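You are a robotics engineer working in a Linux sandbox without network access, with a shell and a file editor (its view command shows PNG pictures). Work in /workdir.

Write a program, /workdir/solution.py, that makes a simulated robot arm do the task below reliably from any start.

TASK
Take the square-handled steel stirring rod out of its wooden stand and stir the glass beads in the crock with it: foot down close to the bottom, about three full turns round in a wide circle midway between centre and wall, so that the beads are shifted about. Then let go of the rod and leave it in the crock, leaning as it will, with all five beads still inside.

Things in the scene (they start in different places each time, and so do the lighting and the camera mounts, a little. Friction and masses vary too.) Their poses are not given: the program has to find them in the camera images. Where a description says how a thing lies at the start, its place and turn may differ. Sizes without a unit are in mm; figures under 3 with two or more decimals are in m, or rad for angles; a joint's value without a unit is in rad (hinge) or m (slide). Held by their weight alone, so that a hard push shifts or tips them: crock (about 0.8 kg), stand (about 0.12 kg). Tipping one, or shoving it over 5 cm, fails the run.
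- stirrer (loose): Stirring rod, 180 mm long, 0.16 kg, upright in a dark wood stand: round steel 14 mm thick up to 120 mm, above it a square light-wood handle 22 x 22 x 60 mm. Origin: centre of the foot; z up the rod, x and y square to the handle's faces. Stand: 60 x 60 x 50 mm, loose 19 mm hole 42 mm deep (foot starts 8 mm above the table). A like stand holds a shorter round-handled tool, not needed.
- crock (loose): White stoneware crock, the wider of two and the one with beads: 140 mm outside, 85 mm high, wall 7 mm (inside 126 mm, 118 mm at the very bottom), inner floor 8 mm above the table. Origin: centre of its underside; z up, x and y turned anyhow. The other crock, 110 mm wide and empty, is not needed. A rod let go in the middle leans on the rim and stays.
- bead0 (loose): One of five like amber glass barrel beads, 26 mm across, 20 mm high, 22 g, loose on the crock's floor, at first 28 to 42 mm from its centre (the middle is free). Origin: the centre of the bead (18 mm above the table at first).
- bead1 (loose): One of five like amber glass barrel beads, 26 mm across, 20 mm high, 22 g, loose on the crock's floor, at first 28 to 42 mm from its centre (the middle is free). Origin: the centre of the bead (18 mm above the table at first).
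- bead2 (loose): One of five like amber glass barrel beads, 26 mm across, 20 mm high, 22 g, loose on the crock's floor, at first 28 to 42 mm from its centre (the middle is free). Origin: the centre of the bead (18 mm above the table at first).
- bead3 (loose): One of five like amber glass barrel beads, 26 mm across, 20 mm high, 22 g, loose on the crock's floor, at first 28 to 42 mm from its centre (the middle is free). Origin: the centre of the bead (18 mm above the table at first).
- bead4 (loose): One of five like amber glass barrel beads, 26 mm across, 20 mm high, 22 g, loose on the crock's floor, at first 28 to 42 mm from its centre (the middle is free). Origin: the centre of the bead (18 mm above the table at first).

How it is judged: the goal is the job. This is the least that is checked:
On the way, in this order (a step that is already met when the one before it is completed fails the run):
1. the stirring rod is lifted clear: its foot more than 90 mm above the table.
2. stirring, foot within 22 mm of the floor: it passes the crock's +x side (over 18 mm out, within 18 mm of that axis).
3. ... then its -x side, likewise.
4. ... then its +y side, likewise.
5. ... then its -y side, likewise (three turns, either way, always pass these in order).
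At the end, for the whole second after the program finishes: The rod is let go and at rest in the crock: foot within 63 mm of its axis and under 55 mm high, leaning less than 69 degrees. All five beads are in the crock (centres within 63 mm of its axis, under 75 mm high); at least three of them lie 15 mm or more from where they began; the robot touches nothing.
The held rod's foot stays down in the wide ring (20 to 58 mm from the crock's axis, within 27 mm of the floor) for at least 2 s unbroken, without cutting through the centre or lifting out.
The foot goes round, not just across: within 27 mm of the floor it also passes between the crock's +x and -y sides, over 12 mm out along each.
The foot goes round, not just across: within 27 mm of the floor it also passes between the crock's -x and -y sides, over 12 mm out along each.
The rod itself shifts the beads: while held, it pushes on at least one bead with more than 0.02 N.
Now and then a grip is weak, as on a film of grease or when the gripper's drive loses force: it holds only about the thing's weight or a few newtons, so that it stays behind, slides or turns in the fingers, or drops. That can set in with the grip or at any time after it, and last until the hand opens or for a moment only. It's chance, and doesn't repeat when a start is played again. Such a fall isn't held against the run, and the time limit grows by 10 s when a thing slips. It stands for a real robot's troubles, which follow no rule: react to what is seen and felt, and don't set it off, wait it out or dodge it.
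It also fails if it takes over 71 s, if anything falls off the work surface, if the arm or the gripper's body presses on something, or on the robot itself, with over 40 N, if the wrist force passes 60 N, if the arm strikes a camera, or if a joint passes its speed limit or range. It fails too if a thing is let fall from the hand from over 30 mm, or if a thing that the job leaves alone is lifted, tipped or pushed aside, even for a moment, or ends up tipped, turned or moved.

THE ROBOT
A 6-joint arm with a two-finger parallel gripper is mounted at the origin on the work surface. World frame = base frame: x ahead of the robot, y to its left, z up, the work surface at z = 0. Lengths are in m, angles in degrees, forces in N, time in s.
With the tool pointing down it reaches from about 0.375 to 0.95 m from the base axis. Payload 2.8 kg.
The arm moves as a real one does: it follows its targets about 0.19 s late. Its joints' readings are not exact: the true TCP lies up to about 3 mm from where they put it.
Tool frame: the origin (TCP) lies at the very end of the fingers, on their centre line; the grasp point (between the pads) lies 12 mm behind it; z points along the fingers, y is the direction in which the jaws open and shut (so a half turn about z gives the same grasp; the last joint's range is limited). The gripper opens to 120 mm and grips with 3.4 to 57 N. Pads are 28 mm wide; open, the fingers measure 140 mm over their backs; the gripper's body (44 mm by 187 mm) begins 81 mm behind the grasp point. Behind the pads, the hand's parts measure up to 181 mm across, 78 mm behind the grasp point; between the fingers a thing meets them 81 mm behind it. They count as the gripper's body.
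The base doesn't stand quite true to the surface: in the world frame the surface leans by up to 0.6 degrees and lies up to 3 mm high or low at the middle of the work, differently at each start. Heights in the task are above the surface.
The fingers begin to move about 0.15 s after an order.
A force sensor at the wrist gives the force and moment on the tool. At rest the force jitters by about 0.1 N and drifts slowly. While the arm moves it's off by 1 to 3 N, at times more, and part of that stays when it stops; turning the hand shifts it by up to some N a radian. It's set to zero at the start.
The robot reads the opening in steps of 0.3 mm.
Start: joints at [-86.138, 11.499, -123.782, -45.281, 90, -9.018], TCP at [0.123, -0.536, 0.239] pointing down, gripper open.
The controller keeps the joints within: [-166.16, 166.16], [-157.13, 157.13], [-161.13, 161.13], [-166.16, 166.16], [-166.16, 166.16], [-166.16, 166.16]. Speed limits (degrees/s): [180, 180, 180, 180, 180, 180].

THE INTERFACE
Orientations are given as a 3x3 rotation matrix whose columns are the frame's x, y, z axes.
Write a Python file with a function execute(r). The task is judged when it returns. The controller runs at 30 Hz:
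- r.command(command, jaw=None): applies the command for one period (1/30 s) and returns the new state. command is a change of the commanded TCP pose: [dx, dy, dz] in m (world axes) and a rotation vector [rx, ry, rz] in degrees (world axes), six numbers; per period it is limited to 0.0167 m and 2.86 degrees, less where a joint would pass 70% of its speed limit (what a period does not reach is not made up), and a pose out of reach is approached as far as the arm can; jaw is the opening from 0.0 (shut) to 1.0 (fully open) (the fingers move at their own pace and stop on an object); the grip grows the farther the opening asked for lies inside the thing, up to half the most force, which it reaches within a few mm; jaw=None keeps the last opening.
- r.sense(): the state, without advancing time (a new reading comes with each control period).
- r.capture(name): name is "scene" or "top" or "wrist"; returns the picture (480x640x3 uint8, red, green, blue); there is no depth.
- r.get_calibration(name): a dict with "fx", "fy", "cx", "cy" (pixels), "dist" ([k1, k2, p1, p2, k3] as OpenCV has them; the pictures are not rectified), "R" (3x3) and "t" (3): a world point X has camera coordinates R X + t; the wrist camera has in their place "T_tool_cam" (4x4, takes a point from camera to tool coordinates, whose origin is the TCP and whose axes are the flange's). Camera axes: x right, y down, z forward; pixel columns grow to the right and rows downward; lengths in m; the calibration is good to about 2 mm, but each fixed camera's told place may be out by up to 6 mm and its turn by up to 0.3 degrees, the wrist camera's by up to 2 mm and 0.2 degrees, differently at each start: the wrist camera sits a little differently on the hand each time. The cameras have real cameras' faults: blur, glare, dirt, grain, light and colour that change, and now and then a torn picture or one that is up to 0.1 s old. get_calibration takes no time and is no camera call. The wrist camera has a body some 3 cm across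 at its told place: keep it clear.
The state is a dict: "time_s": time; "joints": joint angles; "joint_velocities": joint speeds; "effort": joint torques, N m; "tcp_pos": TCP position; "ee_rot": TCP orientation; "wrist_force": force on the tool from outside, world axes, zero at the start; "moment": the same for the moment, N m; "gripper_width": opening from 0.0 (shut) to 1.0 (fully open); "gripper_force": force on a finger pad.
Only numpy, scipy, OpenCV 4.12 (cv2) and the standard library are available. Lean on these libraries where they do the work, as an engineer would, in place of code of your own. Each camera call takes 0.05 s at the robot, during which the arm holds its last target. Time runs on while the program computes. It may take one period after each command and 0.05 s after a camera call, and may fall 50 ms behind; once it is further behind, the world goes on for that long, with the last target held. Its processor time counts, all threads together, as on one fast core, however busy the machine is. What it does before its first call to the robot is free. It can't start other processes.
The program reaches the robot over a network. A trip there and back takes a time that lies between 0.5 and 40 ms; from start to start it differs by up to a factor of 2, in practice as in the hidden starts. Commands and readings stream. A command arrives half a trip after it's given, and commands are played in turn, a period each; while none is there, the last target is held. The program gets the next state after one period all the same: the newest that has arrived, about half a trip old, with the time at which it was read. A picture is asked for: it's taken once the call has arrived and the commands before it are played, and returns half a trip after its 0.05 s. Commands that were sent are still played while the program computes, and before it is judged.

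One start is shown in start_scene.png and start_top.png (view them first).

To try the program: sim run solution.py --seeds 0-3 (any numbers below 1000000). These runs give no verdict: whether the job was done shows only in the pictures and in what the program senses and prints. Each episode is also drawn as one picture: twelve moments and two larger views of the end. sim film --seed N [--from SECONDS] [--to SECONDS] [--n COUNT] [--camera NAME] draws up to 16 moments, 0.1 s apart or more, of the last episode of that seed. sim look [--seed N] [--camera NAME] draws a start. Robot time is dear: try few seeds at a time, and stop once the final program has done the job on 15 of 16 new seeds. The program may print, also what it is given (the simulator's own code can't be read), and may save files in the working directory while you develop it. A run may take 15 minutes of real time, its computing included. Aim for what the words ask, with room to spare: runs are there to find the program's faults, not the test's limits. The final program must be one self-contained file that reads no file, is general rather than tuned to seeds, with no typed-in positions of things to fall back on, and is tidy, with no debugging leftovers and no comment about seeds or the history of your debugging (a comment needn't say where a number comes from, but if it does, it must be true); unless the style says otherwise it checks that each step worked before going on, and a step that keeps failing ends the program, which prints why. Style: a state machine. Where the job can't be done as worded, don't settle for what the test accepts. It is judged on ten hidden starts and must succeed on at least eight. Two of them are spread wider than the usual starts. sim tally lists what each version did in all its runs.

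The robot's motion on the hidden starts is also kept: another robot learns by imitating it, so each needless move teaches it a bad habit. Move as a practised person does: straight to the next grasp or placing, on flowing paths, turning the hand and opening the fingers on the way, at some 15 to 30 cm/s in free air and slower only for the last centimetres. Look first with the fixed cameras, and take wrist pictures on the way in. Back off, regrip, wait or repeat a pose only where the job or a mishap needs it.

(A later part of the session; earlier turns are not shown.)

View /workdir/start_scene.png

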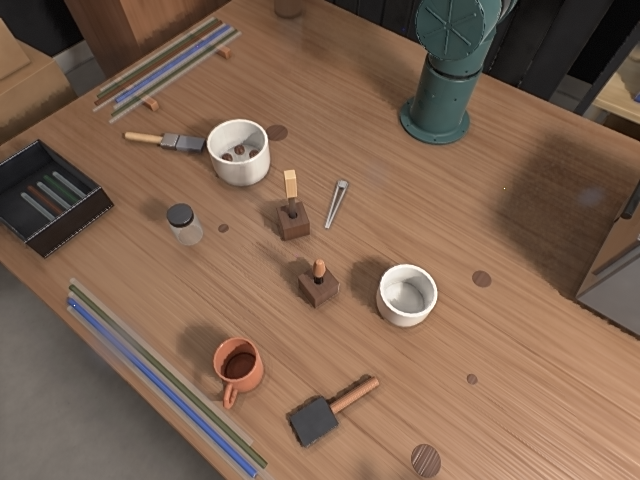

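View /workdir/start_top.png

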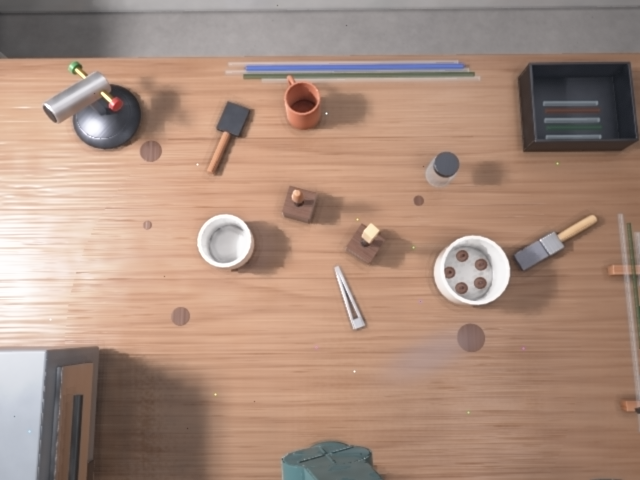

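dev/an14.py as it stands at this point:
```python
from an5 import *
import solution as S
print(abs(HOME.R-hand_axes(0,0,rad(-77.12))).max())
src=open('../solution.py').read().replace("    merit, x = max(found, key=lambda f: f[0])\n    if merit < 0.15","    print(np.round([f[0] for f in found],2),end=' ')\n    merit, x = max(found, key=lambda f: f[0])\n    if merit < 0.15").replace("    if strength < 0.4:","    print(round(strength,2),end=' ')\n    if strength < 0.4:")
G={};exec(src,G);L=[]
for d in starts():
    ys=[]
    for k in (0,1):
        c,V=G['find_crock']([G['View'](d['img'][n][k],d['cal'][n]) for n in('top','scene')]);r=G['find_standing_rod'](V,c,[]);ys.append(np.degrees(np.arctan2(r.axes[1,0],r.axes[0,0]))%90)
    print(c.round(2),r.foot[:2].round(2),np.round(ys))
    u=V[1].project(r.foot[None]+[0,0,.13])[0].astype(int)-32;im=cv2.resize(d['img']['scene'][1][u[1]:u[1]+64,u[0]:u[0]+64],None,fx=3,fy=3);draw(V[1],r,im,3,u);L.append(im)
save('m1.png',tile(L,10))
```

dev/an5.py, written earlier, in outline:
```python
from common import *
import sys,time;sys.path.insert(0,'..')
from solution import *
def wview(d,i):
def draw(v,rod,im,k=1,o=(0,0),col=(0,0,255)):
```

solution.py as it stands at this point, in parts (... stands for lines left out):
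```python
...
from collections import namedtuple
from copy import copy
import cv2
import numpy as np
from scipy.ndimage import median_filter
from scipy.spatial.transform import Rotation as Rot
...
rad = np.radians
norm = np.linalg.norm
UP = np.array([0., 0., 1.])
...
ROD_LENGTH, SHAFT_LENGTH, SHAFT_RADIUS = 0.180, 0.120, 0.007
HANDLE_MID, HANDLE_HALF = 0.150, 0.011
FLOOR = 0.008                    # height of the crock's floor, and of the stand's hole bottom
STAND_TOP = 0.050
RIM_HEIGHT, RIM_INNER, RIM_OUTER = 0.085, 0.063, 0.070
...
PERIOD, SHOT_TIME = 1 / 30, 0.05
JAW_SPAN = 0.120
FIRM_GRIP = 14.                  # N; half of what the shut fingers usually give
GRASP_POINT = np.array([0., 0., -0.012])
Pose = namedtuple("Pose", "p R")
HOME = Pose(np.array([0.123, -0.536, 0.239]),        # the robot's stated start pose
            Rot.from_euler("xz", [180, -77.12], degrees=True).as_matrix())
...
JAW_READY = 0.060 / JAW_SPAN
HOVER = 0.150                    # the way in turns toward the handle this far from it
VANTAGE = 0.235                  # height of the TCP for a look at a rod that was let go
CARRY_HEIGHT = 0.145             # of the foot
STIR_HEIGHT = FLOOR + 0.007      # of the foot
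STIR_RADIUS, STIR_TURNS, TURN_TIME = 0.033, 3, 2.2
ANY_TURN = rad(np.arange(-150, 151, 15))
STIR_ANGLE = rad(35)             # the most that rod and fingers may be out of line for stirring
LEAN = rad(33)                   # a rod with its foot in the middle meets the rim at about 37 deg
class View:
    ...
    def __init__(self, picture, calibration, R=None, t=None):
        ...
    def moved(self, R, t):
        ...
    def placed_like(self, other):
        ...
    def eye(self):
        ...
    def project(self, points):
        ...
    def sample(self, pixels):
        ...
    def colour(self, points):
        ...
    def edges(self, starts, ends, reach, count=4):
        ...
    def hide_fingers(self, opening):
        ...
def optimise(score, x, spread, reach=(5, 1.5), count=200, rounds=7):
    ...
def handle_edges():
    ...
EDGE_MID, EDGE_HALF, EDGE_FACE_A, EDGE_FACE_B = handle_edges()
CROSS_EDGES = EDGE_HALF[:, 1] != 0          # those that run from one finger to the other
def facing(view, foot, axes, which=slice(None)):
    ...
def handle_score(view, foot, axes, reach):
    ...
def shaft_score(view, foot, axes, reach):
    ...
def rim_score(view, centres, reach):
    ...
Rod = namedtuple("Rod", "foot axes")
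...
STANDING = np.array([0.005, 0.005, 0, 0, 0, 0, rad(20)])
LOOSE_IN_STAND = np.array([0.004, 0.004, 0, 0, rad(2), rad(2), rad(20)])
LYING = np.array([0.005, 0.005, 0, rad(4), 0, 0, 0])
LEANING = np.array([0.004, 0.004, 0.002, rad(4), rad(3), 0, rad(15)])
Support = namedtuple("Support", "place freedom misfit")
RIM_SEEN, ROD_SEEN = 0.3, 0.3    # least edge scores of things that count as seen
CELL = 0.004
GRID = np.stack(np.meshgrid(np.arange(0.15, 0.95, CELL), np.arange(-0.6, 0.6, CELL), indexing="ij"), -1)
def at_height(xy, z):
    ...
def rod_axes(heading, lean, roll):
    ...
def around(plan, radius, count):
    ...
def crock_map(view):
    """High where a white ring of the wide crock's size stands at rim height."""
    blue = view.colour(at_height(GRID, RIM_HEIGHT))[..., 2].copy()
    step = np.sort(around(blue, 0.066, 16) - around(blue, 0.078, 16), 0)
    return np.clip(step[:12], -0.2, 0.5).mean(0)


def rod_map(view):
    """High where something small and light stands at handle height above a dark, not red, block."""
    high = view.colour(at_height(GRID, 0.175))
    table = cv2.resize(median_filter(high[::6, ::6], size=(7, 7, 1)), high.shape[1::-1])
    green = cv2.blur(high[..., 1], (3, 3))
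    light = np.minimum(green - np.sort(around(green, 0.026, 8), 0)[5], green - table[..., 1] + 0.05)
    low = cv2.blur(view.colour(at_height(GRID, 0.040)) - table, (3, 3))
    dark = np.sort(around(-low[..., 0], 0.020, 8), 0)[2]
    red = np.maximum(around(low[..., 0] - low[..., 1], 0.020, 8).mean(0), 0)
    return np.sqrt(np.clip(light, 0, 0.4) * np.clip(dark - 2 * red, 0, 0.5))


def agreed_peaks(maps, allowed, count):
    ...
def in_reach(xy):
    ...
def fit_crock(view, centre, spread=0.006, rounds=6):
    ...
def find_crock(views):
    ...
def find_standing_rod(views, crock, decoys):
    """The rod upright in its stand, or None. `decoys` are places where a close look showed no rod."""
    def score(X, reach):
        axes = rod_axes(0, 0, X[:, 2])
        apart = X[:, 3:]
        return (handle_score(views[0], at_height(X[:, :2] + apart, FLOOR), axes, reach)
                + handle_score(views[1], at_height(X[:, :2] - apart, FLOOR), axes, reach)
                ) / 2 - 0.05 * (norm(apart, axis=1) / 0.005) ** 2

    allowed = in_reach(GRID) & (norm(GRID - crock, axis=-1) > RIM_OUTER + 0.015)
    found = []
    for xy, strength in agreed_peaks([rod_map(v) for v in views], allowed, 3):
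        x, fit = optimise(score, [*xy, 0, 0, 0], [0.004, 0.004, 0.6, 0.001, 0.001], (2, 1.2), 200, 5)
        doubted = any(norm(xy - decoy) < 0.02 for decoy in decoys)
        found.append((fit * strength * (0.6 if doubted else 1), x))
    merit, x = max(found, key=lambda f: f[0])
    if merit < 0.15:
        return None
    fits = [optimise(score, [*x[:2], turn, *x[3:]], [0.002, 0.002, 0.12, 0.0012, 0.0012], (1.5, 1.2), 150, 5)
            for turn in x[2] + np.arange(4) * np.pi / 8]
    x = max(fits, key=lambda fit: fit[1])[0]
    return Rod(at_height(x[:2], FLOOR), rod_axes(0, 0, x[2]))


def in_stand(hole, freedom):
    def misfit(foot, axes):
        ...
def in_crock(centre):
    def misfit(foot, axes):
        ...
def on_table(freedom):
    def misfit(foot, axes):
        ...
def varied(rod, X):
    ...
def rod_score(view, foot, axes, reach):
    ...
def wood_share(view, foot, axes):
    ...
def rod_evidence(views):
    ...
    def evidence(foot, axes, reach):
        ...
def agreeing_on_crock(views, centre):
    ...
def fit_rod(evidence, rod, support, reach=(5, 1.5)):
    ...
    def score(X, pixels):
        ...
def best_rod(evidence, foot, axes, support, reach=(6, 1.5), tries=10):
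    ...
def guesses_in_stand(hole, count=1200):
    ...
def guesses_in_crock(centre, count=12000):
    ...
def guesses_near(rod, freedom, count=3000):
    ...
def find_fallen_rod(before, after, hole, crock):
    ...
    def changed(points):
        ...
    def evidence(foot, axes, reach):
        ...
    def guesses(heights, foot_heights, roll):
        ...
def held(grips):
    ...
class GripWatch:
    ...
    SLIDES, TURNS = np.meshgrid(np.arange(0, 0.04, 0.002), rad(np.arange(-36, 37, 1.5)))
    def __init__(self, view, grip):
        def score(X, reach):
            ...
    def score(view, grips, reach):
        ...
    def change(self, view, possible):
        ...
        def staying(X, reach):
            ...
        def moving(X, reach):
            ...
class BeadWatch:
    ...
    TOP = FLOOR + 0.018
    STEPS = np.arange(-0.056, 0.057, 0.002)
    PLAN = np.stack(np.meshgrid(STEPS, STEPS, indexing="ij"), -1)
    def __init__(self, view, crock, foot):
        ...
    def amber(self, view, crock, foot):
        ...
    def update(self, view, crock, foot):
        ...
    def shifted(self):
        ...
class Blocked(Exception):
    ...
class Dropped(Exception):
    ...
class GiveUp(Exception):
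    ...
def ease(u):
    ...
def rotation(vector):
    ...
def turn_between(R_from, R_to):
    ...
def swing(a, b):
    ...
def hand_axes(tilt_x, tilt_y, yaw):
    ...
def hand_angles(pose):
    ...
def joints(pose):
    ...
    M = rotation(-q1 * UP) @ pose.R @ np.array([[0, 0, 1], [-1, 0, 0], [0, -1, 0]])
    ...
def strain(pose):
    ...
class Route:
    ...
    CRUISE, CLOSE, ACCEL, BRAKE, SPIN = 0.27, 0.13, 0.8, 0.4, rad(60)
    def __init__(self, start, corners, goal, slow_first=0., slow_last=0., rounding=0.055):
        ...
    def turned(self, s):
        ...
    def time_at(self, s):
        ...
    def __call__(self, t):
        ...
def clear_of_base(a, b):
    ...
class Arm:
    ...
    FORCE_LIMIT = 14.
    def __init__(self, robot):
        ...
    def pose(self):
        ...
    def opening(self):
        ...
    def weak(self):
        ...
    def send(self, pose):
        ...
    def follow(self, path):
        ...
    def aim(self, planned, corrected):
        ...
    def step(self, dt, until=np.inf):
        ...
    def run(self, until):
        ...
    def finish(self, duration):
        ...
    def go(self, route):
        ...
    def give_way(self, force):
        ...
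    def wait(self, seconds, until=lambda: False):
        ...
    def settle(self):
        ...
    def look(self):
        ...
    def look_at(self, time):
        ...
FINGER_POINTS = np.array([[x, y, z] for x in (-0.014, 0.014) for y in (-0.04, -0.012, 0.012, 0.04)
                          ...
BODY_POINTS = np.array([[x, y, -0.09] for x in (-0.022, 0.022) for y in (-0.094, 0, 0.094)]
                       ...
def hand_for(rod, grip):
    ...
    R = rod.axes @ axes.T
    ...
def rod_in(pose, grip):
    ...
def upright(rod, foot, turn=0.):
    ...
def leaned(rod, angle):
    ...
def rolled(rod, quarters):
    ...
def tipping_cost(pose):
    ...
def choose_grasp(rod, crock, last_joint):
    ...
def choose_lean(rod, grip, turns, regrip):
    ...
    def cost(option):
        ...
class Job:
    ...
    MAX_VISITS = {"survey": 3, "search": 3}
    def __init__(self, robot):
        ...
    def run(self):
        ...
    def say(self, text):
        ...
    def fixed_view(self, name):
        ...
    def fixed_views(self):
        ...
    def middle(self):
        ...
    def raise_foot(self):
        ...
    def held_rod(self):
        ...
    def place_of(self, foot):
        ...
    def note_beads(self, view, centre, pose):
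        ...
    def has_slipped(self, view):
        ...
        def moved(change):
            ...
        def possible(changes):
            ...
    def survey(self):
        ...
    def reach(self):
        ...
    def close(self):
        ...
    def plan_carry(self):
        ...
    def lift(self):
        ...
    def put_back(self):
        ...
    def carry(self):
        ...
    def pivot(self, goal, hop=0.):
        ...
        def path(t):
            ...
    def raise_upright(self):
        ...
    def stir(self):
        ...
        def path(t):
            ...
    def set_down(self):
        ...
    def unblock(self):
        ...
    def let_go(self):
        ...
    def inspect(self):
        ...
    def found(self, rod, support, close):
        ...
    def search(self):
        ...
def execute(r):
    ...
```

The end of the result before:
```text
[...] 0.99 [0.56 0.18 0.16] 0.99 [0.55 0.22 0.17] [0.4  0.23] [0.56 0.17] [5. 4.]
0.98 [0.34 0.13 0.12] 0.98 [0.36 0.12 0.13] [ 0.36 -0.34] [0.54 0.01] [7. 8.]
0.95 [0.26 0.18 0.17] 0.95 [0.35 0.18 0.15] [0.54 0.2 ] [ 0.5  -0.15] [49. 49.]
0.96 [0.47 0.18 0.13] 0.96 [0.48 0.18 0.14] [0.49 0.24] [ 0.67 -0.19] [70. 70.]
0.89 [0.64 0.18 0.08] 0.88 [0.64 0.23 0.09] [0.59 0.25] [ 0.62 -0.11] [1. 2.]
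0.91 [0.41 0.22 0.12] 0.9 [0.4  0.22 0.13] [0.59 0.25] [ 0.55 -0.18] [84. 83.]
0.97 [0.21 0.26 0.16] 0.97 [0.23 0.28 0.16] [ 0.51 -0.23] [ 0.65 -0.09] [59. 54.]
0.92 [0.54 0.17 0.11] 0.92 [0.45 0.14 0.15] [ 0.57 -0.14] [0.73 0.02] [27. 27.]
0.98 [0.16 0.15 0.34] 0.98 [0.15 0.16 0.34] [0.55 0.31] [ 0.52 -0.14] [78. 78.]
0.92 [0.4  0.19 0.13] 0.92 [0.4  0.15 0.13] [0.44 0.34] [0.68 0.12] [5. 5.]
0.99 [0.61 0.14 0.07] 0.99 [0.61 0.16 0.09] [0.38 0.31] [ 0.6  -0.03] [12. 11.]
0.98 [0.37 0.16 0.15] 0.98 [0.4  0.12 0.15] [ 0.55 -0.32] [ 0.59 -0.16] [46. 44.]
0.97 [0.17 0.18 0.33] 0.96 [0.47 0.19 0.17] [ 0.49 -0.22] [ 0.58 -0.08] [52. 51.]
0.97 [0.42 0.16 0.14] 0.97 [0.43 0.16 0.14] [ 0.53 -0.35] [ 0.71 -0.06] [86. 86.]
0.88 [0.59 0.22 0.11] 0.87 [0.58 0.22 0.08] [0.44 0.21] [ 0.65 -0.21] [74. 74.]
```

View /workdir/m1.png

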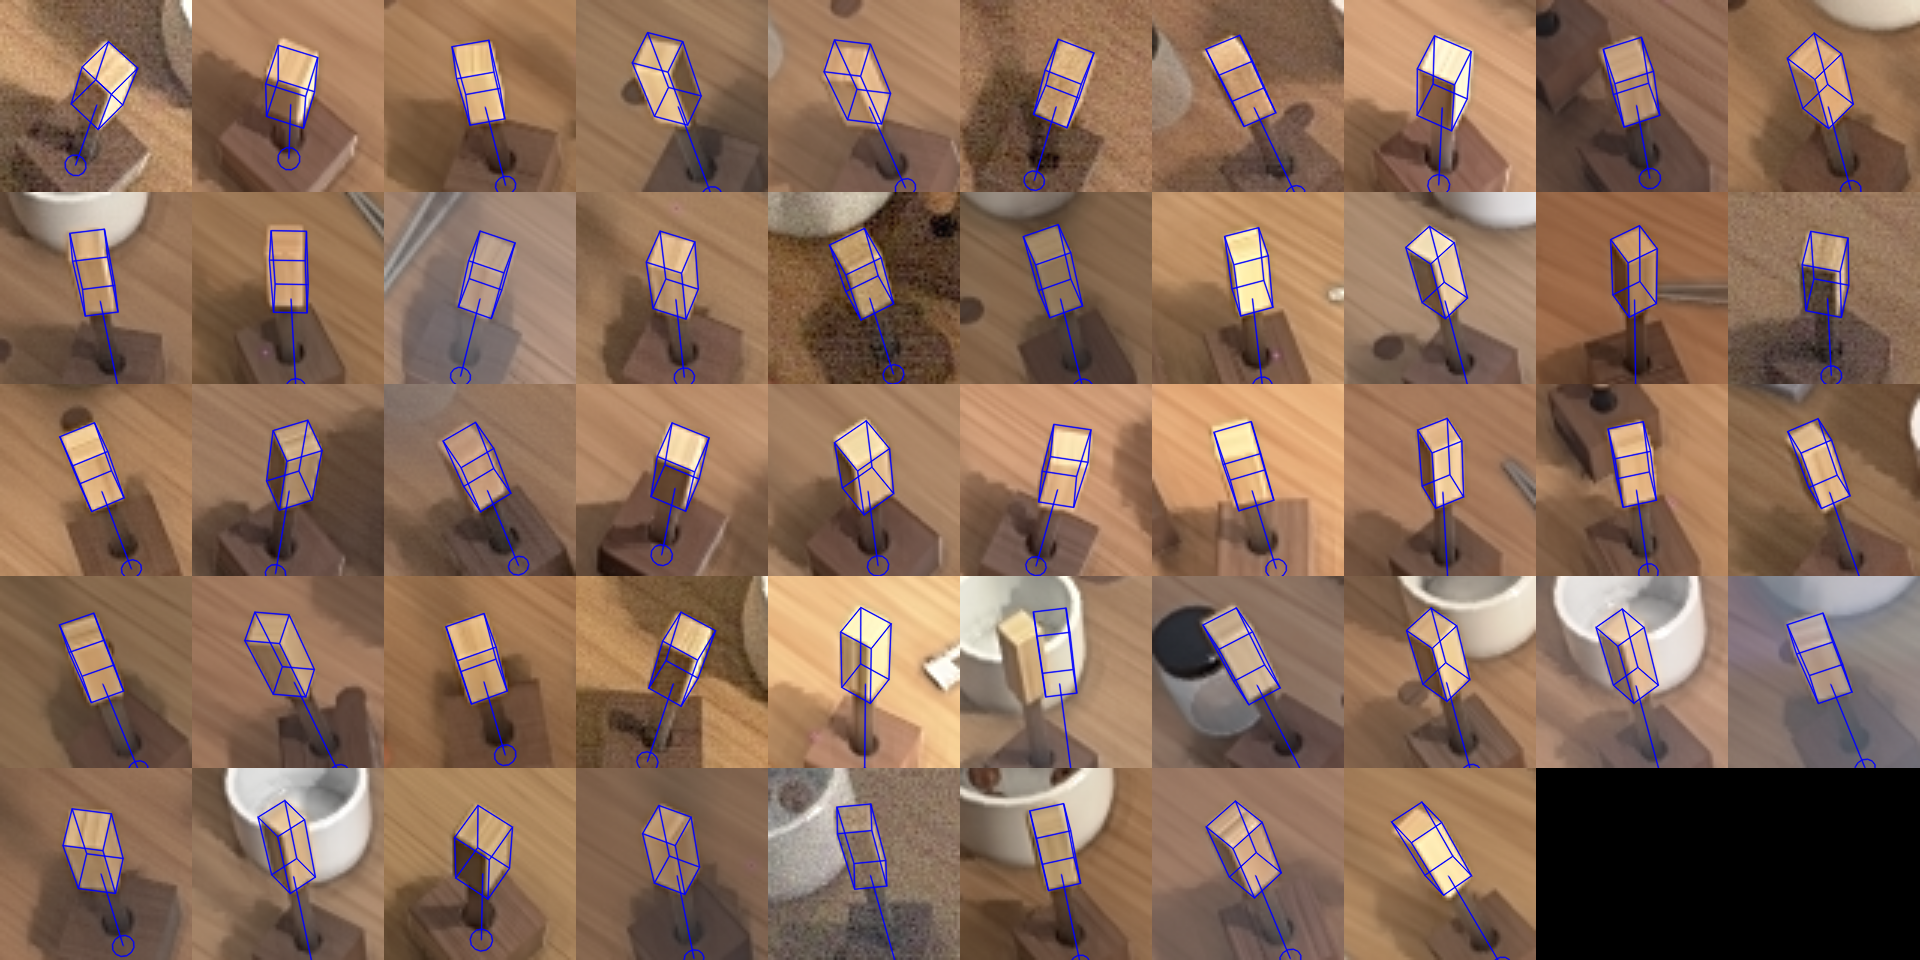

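```bash
cd /workdir; python3 - <<'E'
s=open('solution.py').read()
def rep(a,b):
    global s
    assert s.count(a)==1,(s.count(a),a)
    s=s.replace(a,b)
rep('''def rod_map(view):
    """High where something small and light stands at handle height above a dark, not red, block."""
''','''def rod_map(view, slanting):
    """High where something small and light stands at handle height above a dark, not red, block.

    In a slanting view a crock may be behind the handle, so there white counts as dark.
    """
''')
rep('''    green = cv2.blur(high[..., 1], (3, 3))
''','''    white = np.maximum(0.6 * view.wood - (high[..., 0] - high[..., 2]), 0)
    green = cv2.blur(high[..., 1] - 4 * white * slanting, (3, 3))
''')
rep('''        apart = X[:, 3:]
        return (handle_score(views[0], at_height(X[:, :2] + apart, FLOOR), axes, reach)
                + handle_score(views[1], at_height(X[:, :2] - apart, FLOOR), axes, reach)
                ) / 2 - 0.05 * (norm(apart, axis=1) / 0.005) ** 2

''','''        apart = X[:, 3:]
        in_top, in_scene = at_height(X[:, :2] + apart, FLOOR), at_height(X[:, :2] - apart, FLOOR)
        return (handle_score(top, in_top, axes, reach)
                + handle_score(scene, in_scene, axes, reach) * (0.4 + 0.6 * wood_share(scene, in_scene, axes))
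                ) / 2 - 0.05 * (norm(apart, axis=1) / 0.005) ** 2

    top, scene = views
''')
rep("agreed_peaks([rod_map(v) for v in views], allowed, 3)","agreed_peaks([rod_map(top, False), rod_map(scene, True)], allowed, 4)")
open('solution.py','w').write(s)
E
cd dev; OMP_NUM_THREADS=1 python3 an14.py
```

View /workdir/m1.png

```text
1.2246467991473532e-16
0.87 [0.41 0.16 0.18 0.14] 0.88 [0.48 0.19 0.17 0.12] [0.46 0.25] [0.62 0.2 ] [80. 81.]
0.96 [0.44 0.16 0.06 0.06] 0.96 [0.45 0.16 0.06 0.07] [ 0.41 -0.34] [0.7  0.15] [18. 18.]
0.99 [0.58 0.18 0.15 0.14] 0.99 [0.57 0.19 0.15 0.13] [0.48 0.23] [ 0.67 -0.01] [48. 48.]
0.92 [0.52 0.16 0.15 0.1 ] 0.92 [0.52 0.16 0.16 0.11] [ 0.42 -0.21] [ 0.64 -0.09] [17. 17.]
1.0 [0.46 0.12 0.16 0.11] 1.0 [0.44 0.13 0.13 0.1 ] [0.5  0.13] [ 0.69 -0.06] [26. 26.]
0.98 [0.46 0.18 0.1  0.08] 0.97 [0.42 0.18 0.1  0.09] [ 0.54 -0.12] [0.56 0.14] [15. 15.]
0.99 [0.5  0.11 0.14 0.13] 0.99 [0.5  0.15 0.12 0.14] [0.43 0.29] [ 0.65 -0.16] [64. 64.]
0.99 [0.45 0.21 0.21 0.19] 0.99 [0.47 0.19 0.2  0.2 ] [0.42 0.18] [0.65 0.12] [9. 9.]
1.0 [0.53 0.16 0.18 0.12] 1.0 [0.52 0.16 0.19 0.11] [ 0.49 -0.3 ] [0.66 0.03] [56. 56.]
0.99 [0.41 0.1  0.12 0.12] 0.99 [0.43 0.11 0.13 0.1 ] [ 0.5  -0.13] [ 0.67 -0.02] [88. 88.]
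0.98 [0.47 0.15 0.09 0.07] 0.98 [0.53 0.15 0.09 0.05] [0.55 0.22] [ 0.57 -0.1 ] [49. 48.]
0.92 [0.43 0.15 0.11 0.04] 0.85 [0.43 0.09 0.09 0.04] [0.36 0.28] [0.53 0.01] [38. 37.]
0.98 [0.29 0.14 0.1  0.06] 0.98 [0.34 0.14 0.1  0.08] [ 0.38 -0.25] [0.53 0.14] [18. 18.]
0.99 [0.48 0.15 0.18 0.11] 0.99 [0.49 0.13 0.16 0.12] [ 0.39 -0.31] [0.64 0.06] [12. 14.]
0.99 [0.55 0.21 0.16 0.09] 0.99 [0.53 0.21 0.16 0.08] [ 0.59 -0.18] [ 0.69 -0.01] [66. 66.]
0.98 [0.51 0.12 0.1  0.11] 0.98 [0.4  0.12 0.1  0.11] [0.48 0.25] [ 0.6  -0.08] [60. 59.]
0.9 [0.48 0.17 0.1  0.11] 0.9 [0.55 0.16 0.1  0.1 ] [ 0.41 -0.25] [ 0.55 -0.01] [54. 53.]
0.97 [0.58 0.16 0.06 0.06] 0.97 [0.61 0.16 0.12 0.06] [ 0.41 -0.25] [ 0.6  -0.12] [90.  0.]
0.95 [0.65 0.18 0.1  0.08] 0.95 [0.64 0.18 0.1  0.08] [0.49 0.27] [ 0.5  -0.02] [64. 64.]
0.92 [0.6  0.18 0.09 0.1 ] 0.92 [0.59 0.18 0.1  0.09] [0.45 0.33] [0.63 0.09] [20. 20.]
0.99 [0.61 0.17 0.22 0.19] 0.99 [0.6  0.24 0.17 0.2 ] [ 0.52 -0.27] [ 0.67 -0.08] [64. 64.]
0.94 [0.6  0.15 0.06 0.04] 0.94 [0.57 0.15 0.05 0.06] [0.46 0.23] [0.56 0.12] [56. 56.]
0.78 [0.5  0.16 0.07 0.04] 0.78 [0.5  0.14 0.08 0.04] [0.59 0.3 ] [ 0.71 -0.06] [74. 74.]
0.92 [0.54 0.17 0.06 0.06] 0.92 [0.57 0.17 0.07 0.06] [0.5  0.33] [0.64 0.17] [12. 13.]
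0.95 [0.49 0.18 0.12 0.09] 0.95 [0.49 0.18 0.12 0.09] [0.52 0.27] [0.67 0.06] [78. 77.]
0.9 [0.41 0.15 0.17 0.13] 0.91 [0.46 0.15 0.17 0.18] [ 0.58 -0.33] [0.54 0.16] [29. 29.]
0.87 [0.35 0.16 0.16 0.08] 0.87 [0.39 0.16 0.16 0.09] [ 0.51 -0.28] [ 0.64 -0.03] [54. 54.]
0.96 [0.6  0.23 0.11 0.21] 0.96 [0.6  0.21 0.12 0.21] [0.52 0.24] [ 0.5  -0.06] [67. 67.]
0.94 [0.45 0.17 0.09 0.11] 0.94 [0.59 0.21 0.12 0.1 ] [0.48 0.22] [ 0.62 -0.02] [63. 54.]
0.96 [0.55 0.17 0.12 0.1 ] 0.96 [0.54 0.17 0.12 0.09] [0.48 0.13] [ 0.61 -0.21] [70. 69.]
0.95 [0.48 0.16 0.18 0.13] 0.95 [0.48 0.18 0.16 0.11] [ 0.4  -0.27] [ 0.66 -0.1 ] [59. 59.]
0.94 [0.49 0.15 0.09 0.07] 0.93 [0.48 0.14 0.09 0.07] [ 0.48 -0.15] [ 0.66 -0.16] [27. 27.]
0.93 [0.27 0.1  0.08 0.1 ] 0.93 [0.39 0.1  0.08 0.1 ] [0.51 0.29] [0.71 0.04] [60. 57.]
0.99 [0.56 0.18 0.09 0.13] 0.99 [0.56 0.22 0.13 0.1 ] [0.4  0.23] [0.56 0.17] [5. 4.]
0.98 [0.1  0.28 0.12 0.09] 0.98 [0.3  0.14 0.13 0.14] [ 0.36 -0.34] [0.54 0.01] [7. 7.]
0.95 [0.54 0.16 0.15 0.06] 0.95 [0.53 0.16 0.14 0.06] [0.54 0.2 ] [ 0.52 -0.16] [75. 75.]
0.96 [0.48 0.18 0.17 0.11] 0.96 [0.48 0.18 0.19 0.12] [0.49 0.24] [ 0.67 -0.19] [70. 70.]
0.89 [0.67 0.18 0.11 0.07] 0.88 [0.67 0.22 0.11 0.09] [0.59 0.25] [ 0.62 -0.11] [1. 2.]
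0.91 [0.54 0.21 0.13 0.14] 0.9 [0.53 0.19 0.14 0.13] [0.59 0.25] [ 0.55 -0.18] [84. 84.]
0.97 [0.32 0.2  0.16 0.1 ] 0.97 [0.32 0.22 0.16 0.1 ] [ 0.51 -0.23] [ 0.65 -0.09] [55. 53.]
0.92 [0.54 0.17 0.11 0.08] 0.92 [0.45 0.14 0.15 0.08] [ 0.57 -0.14] [0.73 0.02] [27. 27.]
0.98 [0.51 0.15 0.15 0.09] 0.98 [0.51 0.14 0.13 0.09] [0.55 0.31] [ 0.52 -0.14] [78. 78.]
0.92 [0.53 0.13 0.12 0.17] 0.92 [0.53 0.13 0.11 0.16] [0.44 0.34] [0.68 0.12] [5. 5.]
0.99 [0.61 0.14 0.07 0.07] 0.99 [0.61 0.16 0.09 0.07] [0.38 0.31] [ 0.6  -0.03] [12. 11.]
0.98 [0.43 0.14 0.15 0.15] 0.98 [0.43 0.14 0.18 0.1 ] [ 0.55 -0.32] [ 0.59 -0.16] [46. 45.]
0.97 [0.36 0.16 0.17 0.12] 0.96 [0.61 0.17 0.15 0.14] [ 0.49 -0.22] [ 0.58 -0.08] [52. 51.]
0.97 [0.44 0.16 0.15 0.1 ] 0.97 [0.46 0.16 0.15 0.06] [ 0.53 -0.35] [ 0.71 -0.06] [86. 86.]
0.88 [0.59 0.22 0.11 0.1 ] 0.87 [0.58 0.22 0.08 0.1 ] [0.44 0.21] [ 0.65 -0.21] [74. 74.]
```

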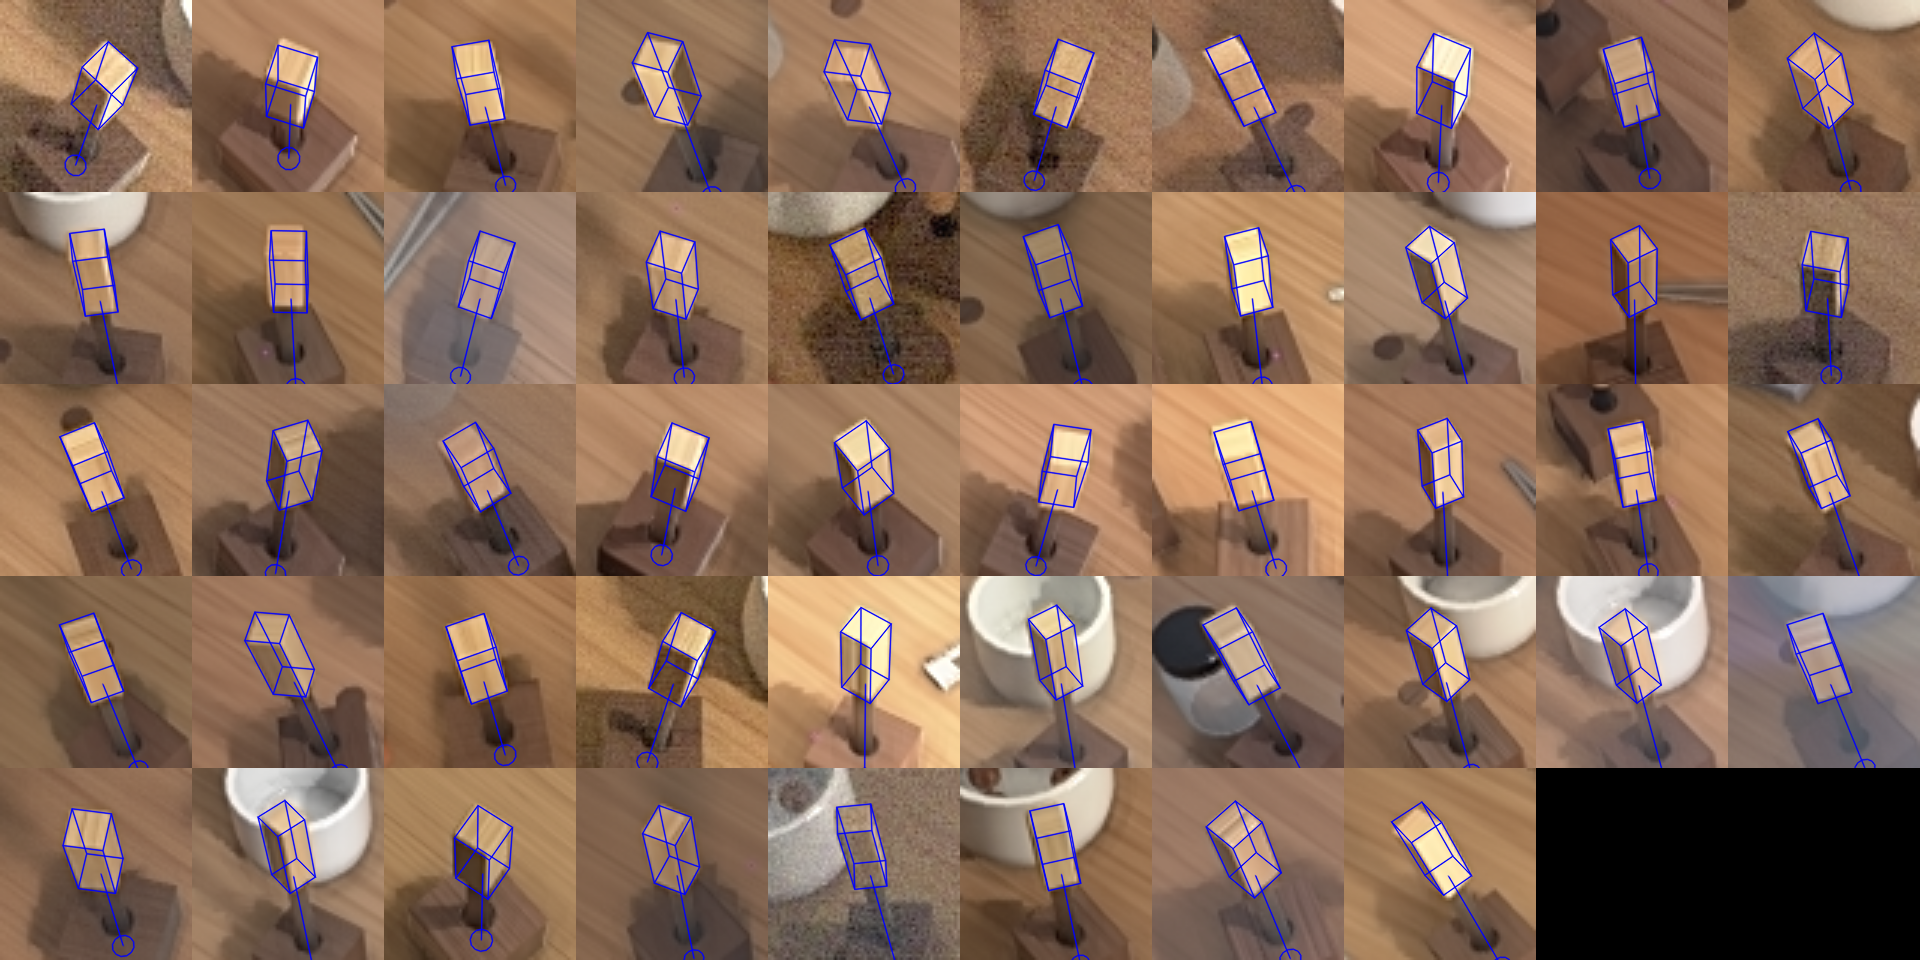

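```bash
cd /workdir/dev; cat > an15.py <<'E'
from an5 import *
out=[];L=[]
for n,d in enumerate(starts()):
    c,V=find_crock([View(d['img'][k][0],d['cal'][k]) for k in('top','scene')]);r=find_standing_rod(V,c,[])
    M=[]
    for v in V:
        m=v.colour(at_height(GRID,.05));g=cv2.blur(m[...,0],(3,3));red=cv2.blur(m[...,0]-m[...,1],(9,9))
        M.append(np.clip(np.sort(around(g,.055,8),0)[2]-np.sort(around(g,.02,8),0)[5],0,.5)*(abs(red-np.median(red))<.15))
    ok=(norm(GRID-r.foot[:2],axis=-1)>.07)&(norm(GRID-c,axis=-1)>.09)&(abs(GRID[...,0]-.6)<.16)&(abs(GRID[...,1])<.26)
    p=agreed_peaks(M,ok,1)[0][0];out.append(norm(p-c))
    if n in(1,3,4,13):
        im=d['img']['scene'][0];u=V[1].project(at_height(p,.07)[None])[0].astype(int)-35;im=cv2.resize(im[u[1]:u[1]+70,u[0]:u[0]+70],None,fx=6,fy=6,interpolation=cv2.INTER_CUBIC)
        for z in(.05,.1,.12,.14):
            q=((V[1].project(at_height(p,z)[None])[0]+.5-u)*6).astype(int);cv2.circle(im,tuple(q),3,(0,0,255),-1)
        L.append(im)
print(np.sort(out).round(3));save('m1.png',np.hstack(L))
E
OMP_NUM_THREADS=1 python3 an15.py; sed -n '/^class Job/,$p' ../solution.py
```

View /workdir/m1.png

```text
[0.094 0.096 0.097 0.101 0.105 0.105 0.106 0.127 0.149 0.152 0.178 0.186 0.189 0.193 0.194 0.196 0.21  0.218 0.239 0.241 0.251 0.255 0.257 0.266 0.281 0.302 0.303 0.306 0.315 0.316 0.346 0.352 0.355
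 0.355 0.357 0.358 0.399 0.404 0.442 0.446 0.45  0.451 0.481 0.492 0.499 0.531 0.566 0.598]
class Job:
    """Each state is a method that does one step, checks it, and returns the next state's name."""
    MAX_VISITS = {"survey": 3, "search": 3}

    def __init__(self, robot):
        self.robot, self.arm = robot, Arm(robot)
        self.first_views = self.crock = self.hole = None
        self.rod = self.support = None            # the rod at rest
        self.decoys, self.misses = [], 0          # where it was sought in vain; grasps missed in a row
        self.seen_close = False                   # its pose comes from the wrist camera
        self.grip = self.watch = None             # the rod in the hand
        self.slip, self.slips = np.zeros(3), 0    # how far and how often it has moved there
        self.trusted = False                      # the grip is fit to stir with
        self.foot_height = STIR_HEIGHT
        self.beads = None
        self.turns_done, self.stirred = 0., False

    def run(self):
        state, visits = "survey", {}
        while state != "done":
            visits[state] = visits.get(state, 0) + 1
            if visits[state] > self.MAX_VISITS.get(state, 7):
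                raise GiveUp(f"step '{state}' keeps failing")
            self.say(state)
            try:
                state = getattr(self, state)()
            except Dropped:
                self.say("the rod has left the fingers")
                state = "let_go"
            except Blocked:
                self.say("ran into something")
                state = "unblock"

    def say(self, text):
        print(f"{self.arm.state['time_s']:5.1f} s  {text}")

    def fixed_view(self, name):
        return View(self.robot.capture(name), self.robot.get_calibration(name))

    def fixed_views(self):
        return [self.fixed_view("top"), self.fixed_view("scene")]

    def middle(self):
        """Where the foot belongs in the middle of the crock."""
        return at_height(self.crock, self.foot_height)

    def raise_foot(self):
        """The foot was felt to touch the floor: keep it a little higher."""
        self.foot_height = min(self.foot_height + 0.003, STIR_HEIGHT + 0.012)

    def held_rod(self):
        return rod_in(self.arm.target, self.grip)

    def place_of(self, foot):
        """Where a rod stays if it is let go with its foot there. From higher up it may end anywhere."""
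        if norm(foot[:2] - self.crock) < RIM_INNER + 0.01 and foot[2] < RIM_HEIGHT - 0.02:
            return "crock"
        return "stand" if norm(foot[:2] - self.hole) < 0.015 and foot[2] < STAND_TOP + 0.05 else "table"

    def note_beads(self, view, centre, pose):
        foot = rod_in(pose, self.grip).foot
        if self.beads is not None:
            self.beads.update(view, centre, foot)
        elif abs(self.grip[2]) < STIR_ANGLE:
            self.beads = BeadWatch(view, centre, foot)

    def has_slipped(self, view):
        """Check the grip in a tool-frame view and update it; a second picture must confirm a change."""
        def moved(change):
            return abs(change[0]) > 0.005 or abs(change[2]) > rad(4.5)

        def possible(changes):
            """The foot can't be below the floor, nor through the wall of the stand or crock it is in."""
            p, R = self.arm.pose
            believed, feet = rod_in(self.arm.pose, self.grip).foot, p + held(self.grip + changes)[0] @ R.T
            place = self.place_of(believed)
            if place == "stand" and believed[2] < STAND_TOP:
                return norm(feet[:, :2] - self.hole, axis=1) < 0.015
            if place == "crock":
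                return (norm(feet[:, :2] - self.crock, axis=1) < RIM_INNER) & (feet[:, 2] > FLOOR - 0.006)
            return True

        if not moved(self.watch.change(view, possible)):
            return False
        change = self.watch.change(self.arm.look()[0], possible)
        if not moved(change):
            return False
        self.say(f"the rod has slid {1000 * change[0]:.0f} mm and turned {np.degrees(change[2]):.0f} deg")
        self.watch.now += change
        self.grip, self.slip, self.slips = self.grip + change, self.slip + change, self.slips + 1
        # A wedged bead can turn the rod a little in a sound grip; more than that calls for a new one.
        if self.slip[0] > 0.008 or abs(self.slip[2]) > rad(12) or self.slips > 2:
            self.trusted = False
        return True

    # The states.

    def survey(self):
        """Find the crock and the rod with the fixed cameras."""
        self.crock, self.first_views = find_crock(self.fixed_views())
        self.rod = None if self.crock is None else find_standing_rod(self.first_views, self.crock, self.decoys)
        if self.rod is None:
            self.say("can't make out the crock and the rod")
            return "survey"
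        self.hole = self.rod.foot[:2]
        self.support, self.seen_close = in_stand(self.hole, STANDING), False
        return "reach"

    def reach(self):
        """Bring the open fingers round the handle, correcting the aim with wrist pictures on the way in."""
        arm = self.arm
        choice = choose_grasp(self.rod, self.crock, rad(arm.state["joints"][5]))
        if choice is None:
            raise GiveUp("the rod lies where the hand can't take it")
        self.rod, self.grip = rolled(self.rod, choice[0]), choice[1]
        start, goal = arm.target, hand_for(self.rod, self.grip)
        arm.jaw = JAW_READY
        if self.seen_close:
            hover = goal.p - 0.075 * goal.R[:, 2]
            arm.go(Route(start, [hover], goal, slow_last=0.05))
            return "close"
        hover = goal.p - HOVER * goal.R[:, 2]
        route = Route(start, [*clear_of_base(start.p, hover), hover], goal, slow_last=0.09)
        arm.follow(route)
        fits = []
        for left in (0.085, 0.055):
            view = arm.look_at(route.time_at(-left))[1]
            rod, merit = fit_rod(rod_evidence([view]), self.rod, self.support)
            if merit > 0.8 * ROD_SEEN:
                fits.append(rod)
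                axes = Rot.from_matrix([fit.axes for fit in fits]).mean().as_matrix()
                self.rod = Rod(np.mean([fit.foot for fit in fits], 0), axes)
                arm.aim(goal, hand_for(self.rod, self.grip))
        if not fits:
            self.say("the handle isn't where it was expected")
            return "inspect"
        if self.support.freedom is STANDING:
            # The fixed cameras are out by about as much at the crock as they were at the rod.
            error = at_height(self.rod.foot[:2] - self.hole, 0.)
            self.hole, self.crock = self.hole + error[:2], self.crock + error[:2]
            self.first_views = [view.moved(np.eye(3), -error) for view in self.first_views]
        arm.finish(route.duration)
        return "close"

    def close(self):
        """Shut the fingers, and check by their opening and force that they hold the handle."""
        arm = self.arm
        arm.jaw = 0.
        arm.wait(1.2, lambda: arm.opening < 0.012 or arm.opening < 0.035 and arm.state["gripper_force"] > FIRM_GRIP)
        arm.wait(2 * PERIOD)
        if not 0.018 < arm.opening < 0.034:
            self.say("the fingers missed the handle")
            self.misses += 1
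            return "let_go"
        if arm.state["gripper_force"] < FIRM_GRIP:
            self.say("the grip is weak")
            arm.jaw = JAW_READY
            arm.wait(1., lambda: arm.opening > 0.05)
            return "close"
        arm.holding, arm.weak_time, self.foot_height, self.misses = True, 0., STIR_HEIGHT, 0
        self.trusted, self.slip, self.slips = abs(self.grip[2]) < STIR_ANGLE, np.zeros(3), 0
        self.watch = GripWatch(arm.look()[0], self.grip)
        return "raise_upright" if self.support.place == "crock" else "lift"

    def plan_carry(self):
        """Start the path up, over and down into the middle of the crock."""
        arm, rod = self.arm, self.held_rod()
        crosswise = abs(self.grip[2]) > STIR_ANGLE
        turn, angle = choose_lean(upright(rod, self.middle()), self.grip, ANY_TURN, crosswise)
        self.landing = leaned(upright(rod, self.middle(), turn), 0.9 * angle * crosswise)
        goal = hand_for(self.landing, self.grip)
        above = goal.p + (CARRY_HEIGHT - STIR_HEIGHT) * UP
        out = rod.axes[:, 2] if self.support.place == "stand" else UP
        clear = arm.target.p + out * max(CARRY_HEIGHT + self.grip[0] + GRASP_POINT[2] - arm.target.p[2], 0)
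        self.route = Route(arm.target, [clear, *clear_of_base(clear, above), above], goal,
                           slow_first=0.045, slow_last=0.09)
        arm.follow(self.route)

    def lift(self):
        """Draw the rod out, and check that it comes along while it can still be put back."""
        self.plan_carry()
        slipped = self.has_slipped(self.arm.look_at(self.route.time_at(0.04))[0])
        return "put_back" if slipped or self.arm.weak else "carry"

    def put_back(self):
        """Lower a badly held rod the way it came, less what it has slid."""
        start = self.arm.target
        way = self.route(0).p - start.p
        share = np.clip((self.held_rod().foot[2] - self.rod.foot[2] - 0.003) / norm(way), 0, 1)
        self.arm.go(Route(start, [], Pose(start.p + share * way, start.R), slow_last=0.1))
        self.arm.holding = False
        return "let_go"

    def carry(self):
        """Go on to the crock and down into it, centring on its rim as the wrist camera sees it."""
        arm, route = self.arm, self.route
        planned, centres = route(route.duration), []
        for left in (0.085, 0.055):
            in_hand, view, pose = arm.look_at(route.time_at(-left))
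            centre, merit = fit_crock(view, self.crock)
            if merit > RIM_SEEN:
                centres.append(centre)
                self.crock = np.mean(centres, 0)
                self.note_beads(view, centre, pose)
            self.has_slipped(in_hand)
            arm.aim(planned, hand_for(Rod(self.middle(), self.landing.axes), self.grip))
        if not centres:
            self.say("the wrist camera doesn't see the rim: going by the fixed cameras")
        arm.finish(route.duration)
        return "stir" if self.trusted and not (self.stirred or arm.weak) else "set_down"

    def pivot(self, goal, hop=0.):
        """Move the held rod to a pose nearby, turning it about its foot; `hop` first frees the foot."""
        start, grip = self.held_rod(), self.grip
        turn = turn_between(start.axes, goal.axes)
        lead = 0.2 if hop else 0.
        duration = 0.25 + max(norm(turn) / rad(42), norm(goal.foot - start.foot) / 0.08)

        def path(t):
            u = ease((t - lead) / duration)
            foot = start.foot + u * (goal.foot - start.foot) + hop * ease(t / 0.3) * (1 - u ** 3) * UP
            return hand_for(Rod(foot, rotation(u * turn) @ start.axes), grip)

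        self.arm.follow(path)
        self.arm.finish(lead + duration)

    def raise_upright(self):
        """Stand a rod whose foot is on the crock's floor upright in the middle."""
        if self.stirred or not self.trusted:
            return "set_down"
        self.pivot(upright(self.held_rod(), self.middle()), hop=0.005)
        in_hand, view, pose = self.arm.look()
        if self.beads is None:
            self.note_beads(view, fit_crock(view, self.crock)[0], pose)
        return "raise_upright" if self.has_slipped(in_hand) else "stir"

    def stir(self):
        """Spiral out, go round clockwise, spiral in; watch the grip, the crock and the beads meanwhile."""
        arm, ramp = self.arm, 0.3
        rod, middle, first = self.held_rod(), self.arm.target, self.turns_done
        last, wider_from = max(STIR_TURNS, first + 1.5), np.inf

        def path(t):
            turns = first - ramp + t / TURN_TIME
            radius = STIR_RADIUS + 0.006 * ease((turns - wider_from) / ramp)
            radius *= ease((turns - first) / ramp + 1) * ease((last - turns) / ramp + 1)
            spoke = np.array([np.cos(2 * np.pi * turns), -np.sin(2 * np.pi * turns), 0])
            return Pose(middle.p + radius * spoke, middle.R)

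        arm.follow(path)
        centres, turns = [self.crock] * 2, first
        while turns < last - 0.05:
            turns = min(turns + 0.37, last - 0.04)
            in_hand, view, pose = arm.look_at((turns - first + ramp) * TURN_TIME)
            if self.has_slipped(in_hand):
                last += 0.5
            if not self.trusted or arm.weak:
                return "set_down"
            self.turns_done = turns - 0.1
            centre, merit = fit_crock(view, self.crock, 0.004, 4)
            if merit > RIM_SEEN:
                centres.append(centre)
                self.crock = np.median(centres[-3:], 0)
                self.note_beads(view, centre, pose)
            # A wedged bead shifts the crock a little; following every such shift would push it along.
            drift = at_height(self.crock - rod.foot[:2], 0.)
            drift *= max(0, 1 - 0.006 / (norm(drift) + 1e-9))
            if arm.upward > 4:
                self.raise_foot()
            drift[2] = self.foot_height - rod.foot[2]
            arm.aim(middle, hand_for(Rod(rod.foot + drift, rod.axes), self.grip))
            if turns > last - 0.05 and turns < wider_from and not (self.beads and self.beads.shifted):
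                self.say("too few beads seen to shift: one more, wider turn")
                last, wider_from = last + 1, turns
        arm.run((last - first + 2 * ramp) * TURN_TIME)
        self.say(f"{len(self.beads.emptied) if self.beads else 0} beads were seen to leave their places")
        self.stirred = True
        return "set_down"

    def set_down(self):
        """With the foot in the middle, lean the rod until it almost lies on the rim."""
        rod = upright(self.held_rod(), self.middle())
        turn, angle = choose_lean(rod, self.grip, [0.] if self.stirred else ANY_TURN, not self.stirred)
        self.pivot(leaned(upright(rod, rod.foot, turn), angle), hop=0. if self.stirred else 0.004)
        return "let_go"

    def unblock(self):
        """After a bump: keep the foot a little higher if it met the crock's floor, else come in afresh."""
        arm = self.arm
        if not arm.holding:
            low = arm.target.p[2] < 0.015 and norm(arm.target.p - hand_for(self.rod, self.grip).p) < 0.012
            return "close" if low else "let_go"
        foot = self.held_rod().foot
        place = self.place_of(foot)
        if place == "stand" and foot[2] < FLOOR + 0.02:
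            return "let_go"
        if place == "crock" and foot[2] < FLOOR + 0.018:
            self.has_slipped(arm.look()[0])
            self.raise_foot()
            return "raise_upright"
        arm.go(Route(arm.target, [], Pose(arm.target.p + max(CARRY_HEIGHT - foot[2], 0.02) * UP, arm.target.R)))
        arm.settle()
        in_hand, view, _ = arm.look()
        self.has_slipped(in_hand)
        centre, merit = fit_crock(view, self.crock, 0.015, 9)
        if merit > RIM_SEEN:
            self.crock = centre
        self.plan_carry()
        return "carry"

    def let_go(self):
        """Open, draw the fingers off the handle, and bring the hand upright above it."""
        arm = self.arm
        was_held, arm.holding, arm.jaw = arm.holding, False, JAW_READY
        self.rod = rod_in(arm.pose, self.grip) if was_held else self.rod
        place = self.place_of(self.rod.foot)
        if was_held and place == "table":
            return "search"
        arm.wait(0.8, lambda: arm.opening > 0.04)
        start = arm.target
        spot = self.crock + 0.12 * self.rod.axes[:2, 2] if place == "crock" else start.p[:2]
        above = Pose(at_height(spot, max(VANTAGE, start.p[2])), hand_axes(0, 0, hand_angles(start)[2]))
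        clear = start.p - np.clip(VANTAGE - start.p[2], 0, 0.04) * start.R[:, 2]
        route = Route(start, [clear], above)
        arm.follow(route)
        arm.run(route.time_at(0.05))
        arm.jaw = JAW_READY if self.stirred else 1.      # wide open, the fingers hide least
        arm.finish(route.duration)
        return "inspect" if self.misses < 2 else "search"

    def inspect(self):
        """See from close by how the rod has come to rest."""
        self.arm.settle()
        wrist, place = self.arm.look()[1], self.place_of(self.rod.foot)
        if place == "crock":
            centre, merit = fit_crock(wrist, self.crock)
            self.crock = centre if merit > RIM_SEEN else self.crock
            support, guesses = in_crock(self.crock), guesses_in_crock(self.crock)
        elif place == "stand":
            support, guesses = in_stand(self.hole, LOOSE_IN_STAND), guesses_in_stand(self.hole)
        else:
            support, guesses = self.support, guesses_near(self.rod, self.support.freedom)
        if self.stirred:
            rod, merit = best_rod(rod_evidence([wrist]), *guesses, support)
            if merit > 1.2 * ROD_SEEN:
                return self.found(rod, support, True)
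        scene = self.fixed_view("scene").placed_like(self.first_views[1])
        others = agreeing_on_crock([scene], self.crock) if place == "crock" else [scene]
        rod, _ = best_rod(rod_evidence([wrist, *others]), *guesses, support)
        rod, merit = fit_rod(rod_evidence([wrist]), rod, support._replace(freedom=0.3 * support.freedom), (3, 1.5))
        return self.found(rod, support, True) if merit > ROD_SEEN else "search"

    def found(self, rod, support, close):
        self.rod, self.support, self.seen_close = rod, support, close
        self.say(f"the rod rests {'on' if support.place == 'table' else 'in'} the {support.place}")
        return "done" if self.stirred and support.place == "crock" else "reach"

    def search(self):
        """Take the arm out of the fixed cameras' sight and look for the rod everywhere."""
        arm, self.misses = self.arm, 0
        clear = arm.target.p - max(0.26 - arm.target.p[2], 0) * arm.target.R[:, 2]
        arm.go(Route(arm.target, [clear, *clear_of_base(clear, HOME.p)], HOME, slow_first=0.03))
        arm.settle()
        if self.watch is None:
            self.decoys.append(self.hole)
            return "survey"
        views = [new.placed_like(old) for old, new in zip(self.first_views, self.fixed_views())]
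        rod = find_standing_rod(views, self.crock, self.decoys)
        if rod is not None and norm(rod.foot[:2] - self.hole) < 0.03:
            return self.found(rod, in_stand(self.hole, LOOSE_IN_STAND), False)
        rod, support = find_fallen_rod(self.first_views, views, self.hole, self.crock)
        if rod is None:
            self.say("can't see the rod anywhere")
            return "search"
        return self.found(rod, support, False)


def execute(r):
    job = Job(r)
    try:
        job.run()
        job.say("done: the beads are stirred and the rod rests in the crock")
    except GiveUp as reason:
        job.say(f"stopped: {reason}")
```

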